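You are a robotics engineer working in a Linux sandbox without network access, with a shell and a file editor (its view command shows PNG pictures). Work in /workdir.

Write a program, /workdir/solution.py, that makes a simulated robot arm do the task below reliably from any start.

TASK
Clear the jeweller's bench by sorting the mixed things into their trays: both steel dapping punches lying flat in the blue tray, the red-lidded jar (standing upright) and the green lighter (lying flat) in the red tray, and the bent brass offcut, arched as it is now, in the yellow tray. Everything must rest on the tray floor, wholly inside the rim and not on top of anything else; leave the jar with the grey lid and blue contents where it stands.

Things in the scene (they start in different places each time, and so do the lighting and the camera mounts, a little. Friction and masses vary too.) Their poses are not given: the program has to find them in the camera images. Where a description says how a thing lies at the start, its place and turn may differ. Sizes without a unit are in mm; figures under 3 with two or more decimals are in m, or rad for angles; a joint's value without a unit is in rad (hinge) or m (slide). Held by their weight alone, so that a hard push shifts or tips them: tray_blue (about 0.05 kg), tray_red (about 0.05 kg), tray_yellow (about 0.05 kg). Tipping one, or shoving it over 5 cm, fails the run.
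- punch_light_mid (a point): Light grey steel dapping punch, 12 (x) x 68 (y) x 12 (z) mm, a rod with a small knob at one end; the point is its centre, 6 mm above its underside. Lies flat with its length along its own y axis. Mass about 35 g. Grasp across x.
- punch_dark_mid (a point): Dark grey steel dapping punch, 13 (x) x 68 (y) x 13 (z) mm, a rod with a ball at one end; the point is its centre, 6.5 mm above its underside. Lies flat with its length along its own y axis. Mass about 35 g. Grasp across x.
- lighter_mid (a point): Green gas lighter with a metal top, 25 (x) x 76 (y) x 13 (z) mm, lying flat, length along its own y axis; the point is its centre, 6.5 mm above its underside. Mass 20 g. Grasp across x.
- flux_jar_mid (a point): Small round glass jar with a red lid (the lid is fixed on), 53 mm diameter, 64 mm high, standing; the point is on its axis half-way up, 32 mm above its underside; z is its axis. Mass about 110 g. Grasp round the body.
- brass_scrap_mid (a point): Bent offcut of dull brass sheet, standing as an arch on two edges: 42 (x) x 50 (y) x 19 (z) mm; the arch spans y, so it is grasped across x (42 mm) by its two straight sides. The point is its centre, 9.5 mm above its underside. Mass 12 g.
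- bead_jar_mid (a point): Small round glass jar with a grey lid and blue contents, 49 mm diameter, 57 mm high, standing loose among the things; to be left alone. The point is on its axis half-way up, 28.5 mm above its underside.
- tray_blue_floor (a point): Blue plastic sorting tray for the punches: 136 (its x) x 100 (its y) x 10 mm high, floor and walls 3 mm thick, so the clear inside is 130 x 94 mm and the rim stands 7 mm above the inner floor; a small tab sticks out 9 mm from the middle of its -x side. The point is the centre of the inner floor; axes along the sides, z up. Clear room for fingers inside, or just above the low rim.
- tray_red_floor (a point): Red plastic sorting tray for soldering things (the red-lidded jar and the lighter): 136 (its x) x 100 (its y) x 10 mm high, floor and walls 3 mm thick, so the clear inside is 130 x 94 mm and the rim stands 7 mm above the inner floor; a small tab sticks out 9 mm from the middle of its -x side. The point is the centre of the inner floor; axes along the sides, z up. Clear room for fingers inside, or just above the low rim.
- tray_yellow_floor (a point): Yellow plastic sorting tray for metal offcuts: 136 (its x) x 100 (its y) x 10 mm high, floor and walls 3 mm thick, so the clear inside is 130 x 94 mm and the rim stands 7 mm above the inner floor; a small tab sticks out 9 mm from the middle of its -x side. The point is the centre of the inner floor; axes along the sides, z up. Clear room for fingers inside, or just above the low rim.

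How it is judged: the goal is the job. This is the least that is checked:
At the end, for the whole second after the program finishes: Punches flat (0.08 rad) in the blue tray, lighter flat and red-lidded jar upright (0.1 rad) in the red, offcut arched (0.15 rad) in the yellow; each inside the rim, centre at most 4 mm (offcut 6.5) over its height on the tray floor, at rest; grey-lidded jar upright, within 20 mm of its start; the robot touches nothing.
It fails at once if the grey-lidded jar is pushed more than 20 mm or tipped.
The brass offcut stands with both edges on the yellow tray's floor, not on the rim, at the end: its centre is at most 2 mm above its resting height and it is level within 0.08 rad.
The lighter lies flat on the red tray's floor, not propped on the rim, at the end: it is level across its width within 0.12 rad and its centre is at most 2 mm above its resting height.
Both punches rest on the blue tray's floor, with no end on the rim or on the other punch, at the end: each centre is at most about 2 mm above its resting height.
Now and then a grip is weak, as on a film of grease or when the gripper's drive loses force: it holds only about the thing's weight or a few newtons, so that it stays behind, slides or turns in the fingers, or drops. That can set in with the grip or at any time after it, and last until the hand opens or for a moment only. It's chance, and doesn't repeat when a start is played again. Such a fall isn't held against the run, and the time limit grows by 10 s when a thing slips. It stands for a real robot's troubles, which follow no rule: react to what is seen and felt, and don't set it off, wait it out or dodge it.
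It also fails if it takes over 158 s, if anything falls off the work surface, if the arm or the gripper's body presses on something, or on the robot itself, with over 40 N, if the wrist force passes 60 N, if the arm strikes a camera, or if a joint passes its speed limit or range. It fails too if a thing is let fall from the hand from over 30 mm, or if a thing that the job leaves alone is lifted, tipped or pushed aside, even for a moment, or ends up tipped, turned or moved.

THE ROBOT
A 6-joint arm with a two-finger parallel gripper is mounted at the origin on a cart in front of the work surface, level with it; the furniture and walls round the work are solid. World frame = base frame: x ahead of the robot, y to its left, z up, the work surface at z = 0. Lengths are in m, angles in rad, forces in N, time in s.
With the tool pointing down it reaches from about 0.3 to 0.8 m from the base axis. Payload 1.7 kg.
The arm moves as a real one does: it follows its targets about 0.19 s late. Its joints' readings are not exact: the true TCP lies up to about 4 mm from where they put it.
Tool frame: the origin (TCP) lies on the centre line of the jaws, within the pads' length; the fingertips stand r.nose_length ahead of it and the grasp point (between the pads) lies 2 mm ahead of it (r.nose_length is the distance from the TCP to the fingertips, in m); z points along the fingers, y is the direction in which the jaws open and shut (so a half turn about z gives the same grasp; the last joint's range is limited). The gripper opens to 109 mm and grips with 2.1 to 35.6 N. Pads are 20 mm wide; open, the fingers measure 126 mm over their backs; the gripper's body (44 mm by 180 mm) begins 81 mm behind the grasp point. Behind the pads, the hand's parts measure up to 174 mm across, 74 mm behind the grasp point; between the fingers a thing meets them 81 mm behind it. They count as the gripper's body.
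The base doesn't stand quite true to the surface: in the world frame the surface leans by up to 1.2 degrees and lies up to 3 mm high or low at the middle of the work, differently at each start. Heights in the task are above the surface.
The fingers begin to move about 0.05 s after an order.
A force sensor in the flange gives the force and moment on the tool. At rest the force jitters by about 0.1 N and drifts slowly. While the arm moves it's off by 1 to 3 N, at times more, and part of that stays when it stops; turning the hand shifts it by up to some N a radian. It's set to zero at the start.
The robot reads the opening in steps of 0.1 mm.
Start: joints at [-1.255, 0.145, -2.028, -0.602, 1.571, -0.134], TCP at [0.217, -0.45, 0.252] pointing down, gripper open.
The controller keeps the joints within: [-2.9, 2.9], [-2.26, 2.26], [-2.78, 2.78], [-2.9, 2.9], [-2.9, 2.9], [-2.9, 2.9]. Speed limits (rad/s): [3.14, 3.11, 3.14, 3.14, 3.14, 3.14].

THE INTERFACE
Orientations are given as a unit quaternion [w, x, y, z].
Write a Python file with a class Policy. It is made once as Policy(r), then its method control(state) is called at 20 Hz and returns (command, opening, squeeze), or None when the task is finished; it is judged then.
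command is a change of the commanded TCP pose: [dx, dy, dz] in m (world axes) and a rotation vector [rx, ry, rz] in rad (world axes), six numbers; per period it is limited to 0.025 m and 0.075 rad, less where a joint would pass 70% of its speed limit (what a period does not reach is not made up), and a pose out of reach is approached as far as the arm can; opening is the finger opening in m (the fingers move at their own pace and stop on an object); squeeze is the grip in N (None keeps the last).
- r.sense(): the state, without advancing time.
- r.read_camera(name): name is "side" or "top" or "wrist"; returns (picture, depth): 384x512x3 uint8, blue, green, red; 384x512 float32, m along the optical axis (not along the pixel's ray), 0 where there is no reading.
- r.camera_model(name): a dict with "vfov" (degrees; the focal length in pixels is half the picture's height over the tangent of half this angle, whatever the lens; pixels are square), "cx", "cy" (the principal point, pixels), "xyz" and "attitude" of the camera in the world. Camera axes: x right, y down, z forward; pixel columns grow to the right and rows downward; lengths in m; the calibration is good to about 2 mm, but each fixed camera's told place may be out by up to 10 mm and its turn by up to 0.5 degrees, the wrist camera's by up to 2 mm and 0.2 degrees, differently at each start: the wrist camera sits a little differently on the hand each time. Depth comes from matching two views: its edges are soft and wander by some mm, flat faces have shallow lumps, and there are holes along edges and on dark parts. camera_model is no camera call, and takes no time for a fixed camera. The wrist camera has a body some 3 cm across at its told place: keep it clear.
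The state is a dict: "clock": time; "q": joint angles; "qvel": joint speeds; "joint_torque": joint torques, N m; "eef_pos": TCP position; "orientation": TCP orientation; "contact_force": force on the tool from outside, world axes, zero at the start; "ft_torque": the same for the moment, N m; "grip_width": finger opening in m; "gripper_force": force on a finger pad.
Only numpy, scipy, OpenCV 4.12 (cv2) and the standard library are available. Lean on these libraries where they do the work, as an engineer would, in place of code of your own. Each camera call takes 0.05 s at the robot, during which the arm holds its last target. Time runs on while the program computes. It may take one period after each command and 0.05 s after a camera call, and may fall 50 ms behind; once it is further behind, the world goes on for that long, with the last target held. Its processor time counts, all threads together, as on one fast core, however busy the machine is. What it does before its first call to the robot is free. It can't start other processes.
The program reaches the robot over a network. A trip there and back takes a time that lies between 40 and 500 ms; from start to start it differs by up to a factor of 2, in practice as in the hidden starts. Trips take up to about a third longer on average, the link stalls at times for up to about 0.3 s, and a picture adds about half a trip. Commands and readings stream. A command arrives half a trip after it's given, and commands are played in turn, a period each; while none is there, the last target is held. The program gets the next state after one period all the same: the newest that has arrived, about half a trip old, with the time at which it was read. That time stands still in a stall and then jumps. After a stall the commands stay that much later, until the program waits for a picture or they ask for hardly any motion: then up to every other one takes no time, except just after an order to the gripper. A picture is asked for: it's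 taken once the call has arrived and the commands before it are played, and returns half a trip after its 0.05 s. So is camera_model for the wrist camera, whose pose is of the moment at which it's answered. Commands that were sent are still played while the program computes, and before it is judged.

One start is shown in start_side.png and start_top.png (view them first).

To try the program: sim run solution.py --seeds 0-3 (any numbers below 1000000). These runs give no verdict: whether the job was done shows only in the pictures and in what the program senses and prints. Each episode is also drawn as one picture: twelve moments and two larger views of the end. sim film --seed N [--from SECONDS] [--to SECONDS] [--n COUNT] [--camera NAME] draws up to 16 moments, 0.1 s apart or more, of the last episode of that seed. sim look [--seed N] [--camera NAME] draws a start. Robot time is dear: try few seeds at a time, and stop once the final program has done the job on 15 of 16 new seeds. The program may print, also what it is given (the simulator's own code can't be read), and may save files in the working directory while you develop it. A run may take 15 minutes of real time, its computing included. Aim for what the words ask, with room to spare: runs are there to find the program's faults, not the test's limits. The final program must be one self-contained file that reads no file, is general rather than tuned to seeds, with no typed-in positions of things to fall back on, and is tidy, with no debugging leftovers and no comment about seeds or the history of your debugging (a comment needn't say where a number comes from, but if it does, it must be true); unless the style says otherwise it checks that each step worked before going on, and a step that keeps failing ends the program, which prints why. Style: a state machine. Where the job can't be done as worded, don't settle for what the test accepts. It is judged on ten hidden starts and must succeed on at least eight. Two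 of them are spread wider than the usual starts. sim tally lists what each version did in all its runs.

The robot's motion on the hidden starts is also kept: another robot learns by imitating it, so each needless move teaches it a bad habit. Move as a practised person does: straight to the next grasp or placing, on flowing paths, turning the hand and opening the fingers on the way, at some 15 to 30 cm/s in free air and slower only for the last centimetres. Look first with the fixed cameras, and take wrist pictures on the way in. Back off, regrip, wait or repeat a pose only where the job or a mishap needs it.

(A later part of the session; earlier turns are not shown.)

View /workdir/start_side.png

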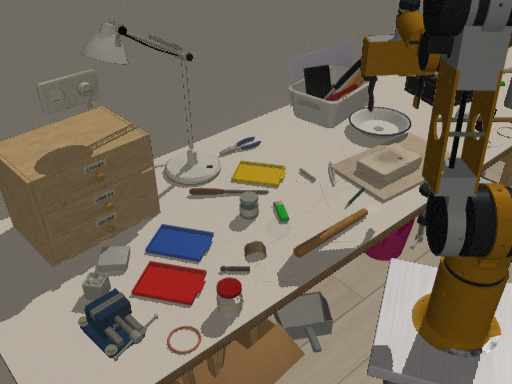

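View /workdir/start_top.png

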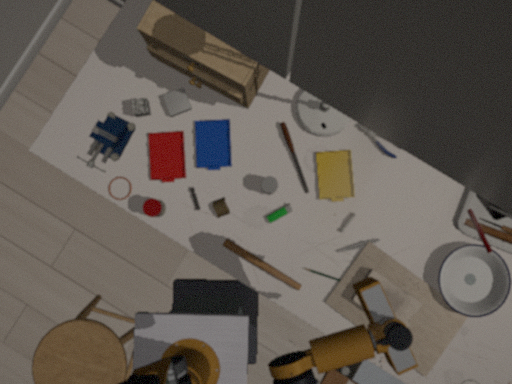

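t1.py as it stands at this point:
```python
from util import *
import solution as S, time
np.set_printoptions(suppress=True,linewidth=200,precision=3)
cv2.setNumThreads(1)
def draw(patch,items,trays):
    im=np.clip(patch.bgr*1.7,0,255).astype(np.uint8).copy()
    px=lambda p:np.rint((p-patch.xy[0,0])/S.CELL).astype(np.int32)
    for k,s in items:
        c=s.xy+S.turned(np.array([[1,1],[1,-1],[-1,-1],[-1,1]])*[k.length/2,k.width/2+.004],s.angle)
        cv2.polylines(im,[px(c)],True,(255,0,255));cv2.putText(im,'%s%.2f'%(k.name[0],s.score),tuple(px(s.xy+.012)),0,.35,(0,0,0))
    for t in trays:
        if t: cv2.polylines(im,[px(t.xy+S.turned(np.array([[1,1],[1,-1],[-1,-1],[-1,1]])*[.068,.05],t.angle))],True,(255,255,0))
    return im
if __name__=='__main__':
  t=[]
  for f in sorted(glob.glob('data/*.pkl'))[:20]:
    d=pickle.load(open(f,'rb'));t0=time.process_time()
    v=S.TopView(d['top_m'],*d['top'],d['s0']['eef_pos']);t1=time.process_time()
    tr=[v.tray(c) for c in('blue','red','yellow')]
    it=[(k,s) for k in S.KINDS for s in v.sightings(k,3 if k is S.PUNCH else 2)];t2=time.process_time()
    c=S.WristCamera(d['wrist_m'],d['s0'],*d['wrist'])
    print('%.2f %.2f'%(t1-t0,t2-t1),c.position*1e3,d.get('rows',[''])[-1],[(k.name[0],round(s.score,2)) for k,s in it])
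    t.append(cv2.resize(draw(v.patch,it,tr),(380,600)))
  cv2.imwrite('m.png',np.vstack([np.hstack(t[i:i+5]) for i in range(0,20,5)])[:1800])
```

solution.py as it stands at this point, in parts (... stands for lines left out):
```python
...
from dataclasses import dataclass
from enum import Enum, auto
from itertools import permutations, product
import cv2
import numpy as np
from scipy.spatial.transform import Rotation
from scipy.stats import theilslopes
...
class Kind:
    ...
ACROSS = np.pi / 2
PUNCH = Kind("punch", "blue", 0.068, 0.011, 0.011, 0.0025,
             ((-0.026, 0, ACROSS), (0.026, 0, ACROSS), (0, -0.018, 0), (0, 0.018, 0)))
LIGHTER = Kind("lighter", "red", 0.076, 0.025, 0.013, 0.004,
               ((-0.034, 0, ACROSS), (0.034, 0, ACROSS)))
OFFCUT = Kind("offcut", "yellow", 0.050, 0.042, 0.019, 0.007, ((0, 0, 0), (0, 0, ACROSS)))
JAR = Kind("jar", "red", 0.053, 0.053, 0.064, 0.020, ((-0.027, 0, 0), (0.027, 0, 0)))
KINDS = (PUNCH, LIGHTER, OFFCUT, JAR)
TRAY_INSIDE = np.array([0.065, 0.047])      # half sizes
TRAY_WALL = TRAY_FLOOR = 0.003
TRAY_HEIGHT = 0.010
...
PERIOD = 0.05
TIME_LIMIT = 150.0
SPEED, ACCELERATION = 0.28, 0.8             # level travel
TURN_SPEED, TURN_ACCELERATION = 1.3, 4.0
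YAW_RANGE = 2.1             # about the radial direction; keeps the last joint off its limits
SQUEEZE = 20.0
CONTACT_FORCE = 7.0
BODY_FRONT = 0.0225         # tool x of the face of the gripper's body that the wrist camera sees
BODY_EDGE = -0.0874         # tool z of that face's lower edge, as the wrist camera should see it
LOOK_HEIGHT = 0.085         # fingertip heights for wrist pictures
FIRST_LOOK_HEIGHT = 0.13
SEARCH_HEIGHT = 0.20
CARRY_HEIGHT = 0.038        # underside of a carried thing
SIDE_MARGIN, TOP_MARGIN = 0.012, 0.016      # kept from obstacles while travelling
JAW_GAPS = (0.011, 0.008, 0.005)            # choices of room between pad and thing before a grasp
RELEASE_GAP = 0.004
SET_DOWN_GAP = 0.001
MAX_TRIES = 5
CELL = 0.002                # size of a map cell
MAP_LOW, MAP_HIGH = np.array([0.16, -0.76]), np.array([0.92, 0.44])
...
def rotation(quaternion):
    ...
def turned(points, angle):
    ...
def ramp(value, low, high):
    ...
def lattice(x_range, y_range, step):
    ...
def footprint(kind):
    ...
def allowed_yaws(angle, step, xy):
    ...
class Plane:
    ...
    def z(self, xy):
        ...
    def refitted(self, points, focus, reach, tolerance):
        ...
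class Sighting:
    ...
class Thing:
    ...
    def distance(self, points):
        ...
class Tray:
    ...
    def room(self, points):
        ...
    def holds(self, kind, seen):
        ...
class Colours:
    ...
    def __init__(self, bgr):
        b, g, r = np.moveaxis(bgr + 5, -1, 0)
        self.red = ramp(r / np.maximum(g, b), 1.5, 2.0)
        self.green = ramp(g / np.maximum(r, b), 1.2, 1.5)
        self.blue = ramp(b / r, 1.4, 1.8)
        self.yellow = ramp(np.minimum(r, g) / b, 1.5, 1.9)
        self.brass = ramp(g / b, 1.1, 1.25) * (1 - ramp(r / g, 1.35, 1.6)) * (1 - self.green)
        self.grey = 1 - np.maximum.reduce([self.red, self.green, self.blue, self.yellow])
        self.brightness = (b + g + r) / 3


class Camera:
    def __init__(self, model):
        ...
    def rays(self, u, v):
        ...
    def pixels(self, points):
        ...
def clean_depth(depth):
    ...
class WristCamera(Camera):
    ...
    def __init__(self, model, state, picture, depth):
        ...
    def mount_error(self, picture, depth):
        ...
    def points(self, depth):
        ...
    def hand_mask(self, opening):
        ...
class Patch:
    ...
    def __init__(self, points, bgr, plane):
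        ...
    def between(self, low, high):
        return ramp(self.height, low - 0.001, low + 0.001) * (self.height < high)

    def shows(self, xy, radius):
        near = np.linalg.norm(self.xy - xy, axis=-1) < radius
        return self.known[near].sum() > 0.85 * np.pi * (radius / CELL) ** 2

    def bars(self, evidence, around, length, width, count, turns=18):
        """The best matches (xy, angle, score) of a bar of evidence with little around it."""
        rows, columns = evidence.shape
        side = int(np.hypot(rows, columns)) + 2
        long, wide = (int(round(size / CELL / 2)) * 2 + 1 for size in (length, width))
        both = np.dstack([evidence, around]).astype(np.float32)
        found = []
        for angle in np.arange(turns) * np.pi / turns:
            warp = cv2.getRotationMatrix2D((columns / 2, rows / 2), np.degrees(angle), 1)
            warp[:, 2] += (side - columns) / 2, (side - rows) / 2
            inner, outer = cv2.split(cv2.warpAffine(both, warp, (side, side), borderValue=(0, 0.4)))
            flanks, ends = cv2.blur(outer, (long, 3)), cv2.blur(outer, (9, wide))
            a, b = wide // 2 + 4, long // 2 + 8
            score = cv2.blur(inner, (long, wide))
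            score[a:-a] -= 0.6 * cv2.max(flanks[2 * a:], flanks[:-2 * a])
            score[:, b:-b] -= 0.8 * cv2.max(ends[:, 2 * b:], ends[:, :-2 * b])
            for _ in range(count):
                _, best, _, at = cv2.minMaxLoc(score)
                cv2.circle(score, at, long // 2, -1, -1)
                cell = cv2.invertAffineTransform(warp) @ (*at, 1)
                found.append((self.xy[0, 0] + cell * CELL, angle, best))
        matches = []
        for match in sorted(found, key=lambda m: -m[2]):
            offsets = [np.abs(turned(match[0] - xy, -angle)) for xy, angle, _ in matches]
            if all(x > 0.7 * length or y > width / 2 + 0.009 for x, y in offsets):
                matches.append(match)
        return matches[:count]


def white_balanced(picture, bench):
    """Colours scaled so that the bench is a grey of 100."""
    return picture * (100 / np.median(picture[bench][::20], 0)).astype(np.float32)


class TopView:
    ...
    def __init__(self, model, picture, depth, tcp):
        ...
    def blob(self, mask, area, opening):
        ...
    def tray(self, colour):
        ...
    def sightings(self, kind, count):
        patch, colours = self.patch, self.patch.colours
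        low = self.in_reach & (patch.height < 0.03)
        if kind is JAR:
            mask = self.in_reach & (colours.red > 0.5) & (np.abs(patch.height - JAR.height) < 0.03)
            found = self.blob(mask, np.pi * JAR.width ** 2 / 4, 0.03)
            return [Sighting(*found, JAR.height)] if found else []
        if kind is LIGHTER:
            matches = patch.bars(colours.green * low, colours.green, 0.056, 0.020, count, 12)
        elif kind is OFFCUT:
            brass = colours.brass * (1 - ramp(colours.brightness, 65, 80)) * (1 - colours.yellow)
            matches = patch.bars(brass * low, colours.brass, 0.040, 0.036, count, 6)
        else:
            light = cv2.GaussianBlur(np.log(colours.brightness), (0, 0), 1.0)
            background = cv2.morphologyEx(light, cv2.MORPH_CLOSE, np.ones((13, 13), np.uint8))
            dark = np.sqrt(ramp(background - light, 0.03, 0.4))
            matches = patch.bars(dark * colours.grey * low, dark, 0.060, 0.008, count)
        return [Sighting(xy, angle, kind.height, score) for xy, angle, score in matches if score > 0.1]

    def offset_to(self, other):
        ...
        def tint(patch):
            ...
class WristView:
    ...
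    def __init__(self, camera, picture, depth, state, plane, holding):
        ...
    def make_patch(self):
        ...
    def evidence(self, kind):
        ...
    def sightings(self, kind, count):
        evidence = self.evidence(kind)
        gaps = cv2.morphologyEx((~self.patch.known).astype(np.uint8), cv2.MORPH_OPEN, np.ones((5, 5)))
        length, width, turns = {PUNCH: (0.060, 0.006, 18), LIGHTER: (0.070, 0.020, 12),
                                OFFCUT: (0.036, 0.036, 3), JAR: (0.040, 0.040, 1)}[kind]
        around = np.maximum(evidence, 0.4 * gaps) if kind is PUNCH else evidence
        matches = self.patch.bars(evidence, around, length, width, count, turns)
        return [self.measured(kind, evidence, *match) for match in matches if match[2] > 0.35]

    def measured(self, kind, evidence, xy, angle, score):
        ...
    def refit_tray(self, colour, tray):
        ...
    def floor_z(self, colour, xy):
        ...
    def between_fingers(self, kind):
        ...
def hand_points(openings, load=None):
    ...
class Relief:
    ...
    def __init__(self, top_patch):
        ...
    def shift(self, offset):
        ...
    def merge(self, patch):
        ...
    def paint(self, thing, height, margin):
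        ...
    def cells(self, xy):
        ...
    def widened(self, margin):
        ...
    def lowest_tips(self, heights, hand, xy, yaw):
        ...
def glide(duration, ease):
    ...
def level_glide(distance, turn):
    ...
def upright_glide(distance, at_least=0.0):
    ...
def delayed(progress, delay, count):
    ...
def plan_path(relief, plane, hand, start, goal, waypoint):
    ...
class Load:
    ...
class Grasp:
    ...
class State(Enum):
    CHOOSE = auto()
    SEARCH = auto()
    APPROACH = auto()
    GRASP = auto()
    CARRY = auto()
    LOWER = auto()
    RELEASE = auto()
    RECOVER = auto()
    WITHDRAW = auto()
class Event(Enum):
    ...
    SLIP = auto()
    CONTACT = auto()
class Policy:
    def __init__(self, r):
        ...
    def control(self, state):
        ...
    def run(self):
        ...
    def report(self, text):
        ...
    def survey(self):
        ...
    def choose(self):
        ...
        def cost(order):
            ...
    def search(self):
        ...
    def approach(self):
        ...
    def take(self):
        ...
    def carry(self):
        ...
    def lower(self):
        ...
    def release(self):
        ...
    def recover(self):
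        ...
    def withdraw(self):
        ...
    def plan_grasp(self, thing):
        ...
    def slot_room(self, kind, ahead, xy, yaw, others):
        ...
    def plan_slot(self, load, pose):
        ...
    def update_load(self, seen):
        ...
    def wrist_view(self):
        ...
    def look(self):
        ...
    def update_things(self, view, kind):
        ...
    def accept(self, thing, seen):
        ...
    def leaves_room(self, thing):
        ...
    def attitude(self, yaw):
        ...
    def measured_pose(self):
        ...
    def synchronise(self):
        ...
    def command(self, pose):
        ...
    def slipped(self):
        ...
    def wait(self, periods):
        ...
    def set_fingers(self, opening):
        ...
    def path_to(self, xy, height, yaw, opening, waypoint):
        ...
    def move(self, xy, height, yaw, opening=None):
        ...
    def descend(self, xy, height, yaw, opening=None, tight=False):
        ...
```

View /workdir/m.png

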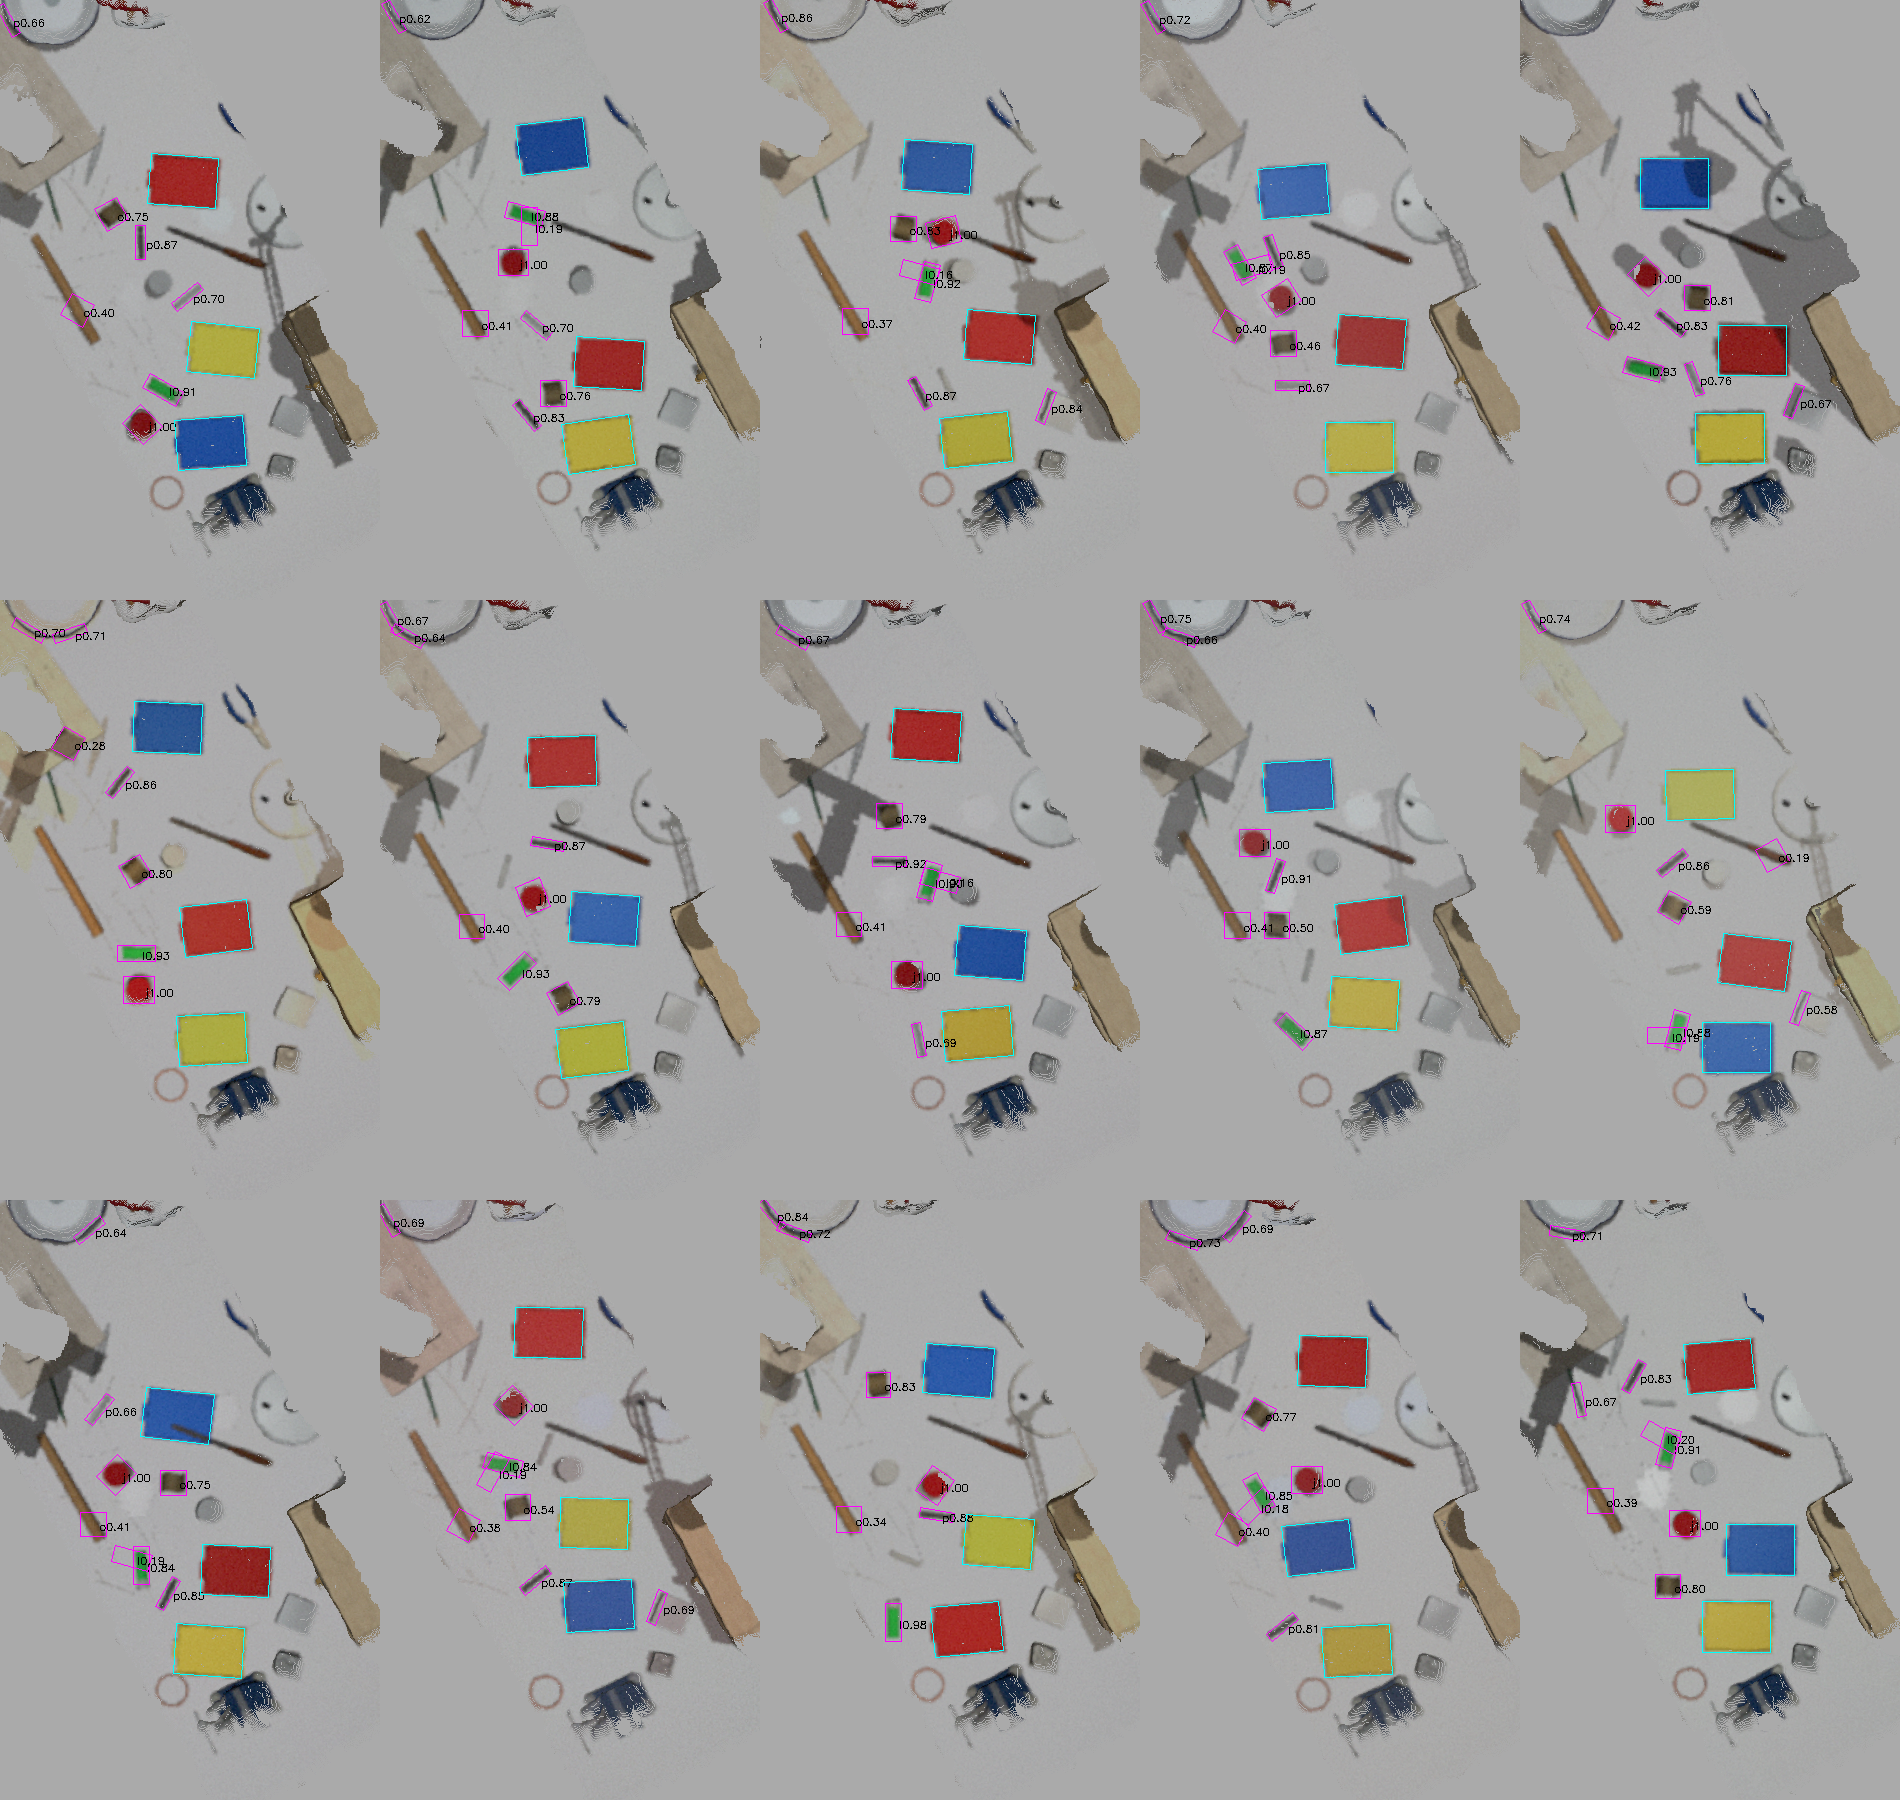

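```bash
cd /workdir; cat > ed1.py <<'E'
import re
s=open('solution.py').read()
a=s.index('    def bars(self'); b=s.index('def white_balanced')
s=s[:a]+'''    def bars(self, evidence, around, length, width, count, turns):
        """The best matches (xy, angle, score) of a bar of evidence with little around it."""
        pad = int(length / 2 / CELL) + 16
        inner, outer = (cv2.copyMakeBorder(cv2.blur(image.astype(np.float32), (3, 3)), *[pad] * 4,
                                           cv2.BORDER_CONSTANT, value=beyond)
                        for image, beyond in ((evidence, 0), (around, 0.4)))
        core = cv2.blur(inner, (max(int(0.7 * width / CELL), 3),) * 2)
        rows, columns = np.nonzero(core > 0.3)
        spaced = (rows + columns) % 2 == 0 if width < 0.015 else (rows % 2 == 0) & (columns % 2 == 0)
        rows, columns = rows[spaced], columns[spaced]
        if not len(rows):
            return []
        centres, angles = rows * inner.shape[1] + columns, np.arange(turns) * np.pi / turns

        def mean(image, x_range, y_range):
            cells = np.rint(turned(lattice(x_range, y_range, 0.009), angles[:, None]) / CELL).astype(int)
            offsets = cells[..., 1] * inner.shape[1] + cells[..., 0]
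            return sum(image.take(centres[:, None] + offset) for offset in offsets.T) / offsets.shape[1]

        x, y = length / 2, width / 2
        flanks = [mean(outer, (-x, x), (side * (y + 0.012),) * 2) for side in (-1, 1)]
        ends = [mean(outer, (side * (x + 0.012), side * (x + 0.024)), (-y, y)) for side in (-1, 1)]
        scores = mean(inner, (-x, x), (-y, y)) - 0.7 * np.maximum(*flanks) - 0.8 * np.maximum(*ends)
        angle, score = angles[scores.argmax(1)], scores.max(1)
        xy = self.xy[0, 0] + (np.c_[columns, rows] - pad) * CELL
        matches = []
        for _ in range(count):
            i = np.argmax(score)
            matches.append((xy[i], angle[i], score[i]))
            score = np.where(np.all(np.abs(turned(xy - xy[i], -angle[i])) < (length, y + 0.01), 1), -1, score)
        return matches


'''+s[b:]
s=s.replace('''0.056, 0.020, count, 12)''','''0.050, 0.016, count, 12)''').replace("0.040, 0.036, count, 6)","0.034, 0.034, count, 3)")
s=s.replace('''            dark = np.sqrt(ramp(background - light, 0.03, 0.4))
            matches = patch.bars(dark * colours.grey * low, dark, 0.060, 0.008, count)''','''            dark = np.sqrt(ramp(background - light, 0.04, 0.25))
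            raised = cv2.dilate(cv2.blur(patch.height, (7, 7)), np.ones((11, 11), np.uint8)) > 0.014
            matches = patch.bars(dark * colours.grey * low * (1 - 0.3 * raised), dark, 0.058, 0, count, 24)''')
s=s.replace("ramp(g / b, 1.1, 1.25)","ramp(g / b, 1.07, 1.18)")
s=s.replace('''{PUNCH: (0.060, 0.006, 18), LIGHTER: (0.070, 0.020, 12),
                                OFFCUT: (0.036, 0.036, 3), JAR: (0.040, 0.040, 1)}''','''{PUNCH: (0.058, 0, 24), LIGHTER: (0.066, 0.016, 18),
                                OFFCUT: (0.030, 0.030, 3), JAR: (0.034, 0.034, 1)}''')
open('solution.py','w').write(s)
E
python3 ed1.py; OMP_NUM_THREADS=1 OPENBLAS_NUM_THREADS=1 python3 t1.py
```

View /workdir/m.png

```text
0.30 0.10 [  73.687   -3.659 -149.818]  [('p', np.float32(0.94)), ('p', np.float32(0.87)), ('p', np.float32(0.69)), ('l', np.float32(0.86)), ('o', np.float32(0.75)), ('o', np.float32(0.36)), ('j', 1.0)]
0.20 0.10 [  73.707   -5.554 -149.257]  [('p', np.float32(0.92)), ('p', np.float32(0.8)), ('p', np.float32(0.73)), ('l', np.float32(0.85)), ('o', np.float32(0.8)), ('o', np.float32(0.37)), ('j', 1.0)]
0.16 0.10 [  72.732   -5.482 -149.257]  [('p', np.float32(0.86)), ('p', np.float32(0.82)), ('p', np.float32(0.76)), ('l', np.float32(0.91)), ('o', np.float32(0.85)), ('o', np.float32(0.33)), ('j', 1.0)]
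0.16 0.10 [  73.526   -3.591 -150.454]  [('p', np.float32(0.91)), ('p', np.float32(0.89)), ('p', np.float32(0.82)), ('l', np.float32(0.84)), ('o', np.float32(0.73)), ('o', np.float32(0.36)), ('j', 1.0)]
0.15 0.10 [  74.135   -5.375 -150.366]  [('p', np.float32(0.9)), ('p', np.float32(0.77)), ('p', np.float32(0.69)), ('l', np.float32(0.89)), ('o', np.float32(0.85)), ('o', np.float32(0.38)), ('j', 1.0)]
0.17 0.07 [  73.173   -4.033 -149.491]  [('p', np.float32(0.88)), ('p', np.float32(0.7)), ('p', np.float32(0.7)), ('l', np.float32(0.92)), ('o', np.float32(0.76)), ('o', np.float32(0.14)), ('j', 1.0)]
0.13 0.07 [  71.945   -4.721 -148.517]  [('p', np.float32(0.9)), ('p', np.float32(0.77)), ('p', np.float32(0.73)), ('l', np.float32(0.89)), ('o', np.float32(0.81)), ('o', np.float32(0.35)), ('j', 1.0)]
0.13 0.08 [  73.767   -5.511 -149.771]  [('p', np.float32(0.92)), ('p', np.float32(0.91)), ('p', np.float32(0.77)), ('l', np.float32(0.87)), ('o', np.float32(0.83)), ('o', np.float32(0.37)), ('j', 1.0)]
0.13 0.10 [  72.866   -5.928 -148.824]  [('p', np.float32(0.94)), ('p', np.float32(0.86)), ('p', np.float32(0.77)), ('l', np.float32(0.83)), ('o', np.float32(0.75)), ('o', np.float32(0.35)), ('j', 1.0)]
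0.13 0.08 [  71.979   -3.065 -148.347]  [('p', np.float32(0.92)), ('p', np.float32(0.72)), ('p', np.float32(0.62)), ('l', np.float32(0.83)), ('o', np.float32(0.7)), ('o', np.float32(0.26)), ('j', 1.0)]
0.13 0.08 [  73.494   -5.087 -148.085]  [('p', np.float32(0.87)), ('p', np.float32(0.84)), ('p', np.float32(0.71)), ('l', np.float32(0.79)), ('o', np.float32(0.8)), ('o', np.float32(0.36)), ('j', 1.0)]
0.14 0.08 [  71.731   -4.529 -148.727]  [('p', np.float32(0.77)), ('p', np.float32(0.69)), ('p', np.float32(0.68)), ('l', np.float32(0.82)), ('o', np.float32(0.72)), ('o', np.float32(0.35)), ('j', 1.0)]
0.12 0.08 [  73.598   -4.559 -148.617]  [('p', np.float32(0.91)), ('p', np.float32(0.79)), ('p', np.float32(0.68)), ('l', np.float32(0.9)), ('o', np.float32(0.88)), ('o', np.float32(0.3)), ('j', 1.0)]
0.12 0.07 [  73.101   -3.82  -149.543]  [('p', np.float32(0.88)), ('p', np.float32(0.75)), ('p', np.float32(0.65)), ('l', np.float32(0.84)), ('o', np.float32(0.78)), ('o', np.float32(0.37)), ('j', 1.0)]
0.13 0.07 [  72.467   -5.061 -148.951]  [('p', np.float32(0.84)), ('p', np.float32(0.84)), ('p', np.float32(0.77)), ('l', np.float32(0.91)), ('o', np.float32(0.82)), ('o', np.float32(0.34)), ('j', 1.0)]
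0.13 0.10 [  73.79    -5.152 -149.592]  [('p', np.float32(0.92)), ('p', np.float32(0.77)), ('p', np.float32(0.73)), ('l', np.float32(0.88)), ('o', np.float32(0.82)), ('o', np.float32(0.34)), ('j', 1.0)]
0.12 0.08 [  72.334   -4.882 -151.6  ] 1.7/4.3/41.3 [('p', np.float32(0.9)), ('p', np.float32(0.75)), ('p', np.float32(0.65)), ('l', np.float32(0.89)), ('o', np.float32(0.79)), ('o', np.float32(0.27)), ('j', 1.0)]
0.13 0.09 [  72.376   -5.407 -148.044] -4.0/-1.5/36.4 [('p', np.float32(0.93)), ('p', np.float32(0.7)), ('p', np.float32(0.7)), ('l', np.float32(0.85)), ('o', np.float32(0.71)), ('o', np.float32(0.23)), ('j', 1.0)]
0.19 0.10 [  71.169   -5.423 -150.428] -1.0/1.3/25.0 [('p', np.float32(0.9)), ('p', np.float32(0.78)), ('p', np.float32(0.75)), ('l', np.float32(0.91)), ('o', np.float32(0.84)), ('o', np.float32(0.22)), ('j', 1.0)]
0.17 0.11 [  72.649   -4.255 -149.419] -1.3/1.1/33.7 [('p', np.float32(0.88)), ('p', np.float32(0.78)), ('p', np.float32(0.64)), ('l', np.float32(0.88)), ('o', np.float32(0.86)), ('o', np.float32(0.34)), ('j', 1.0)]
```

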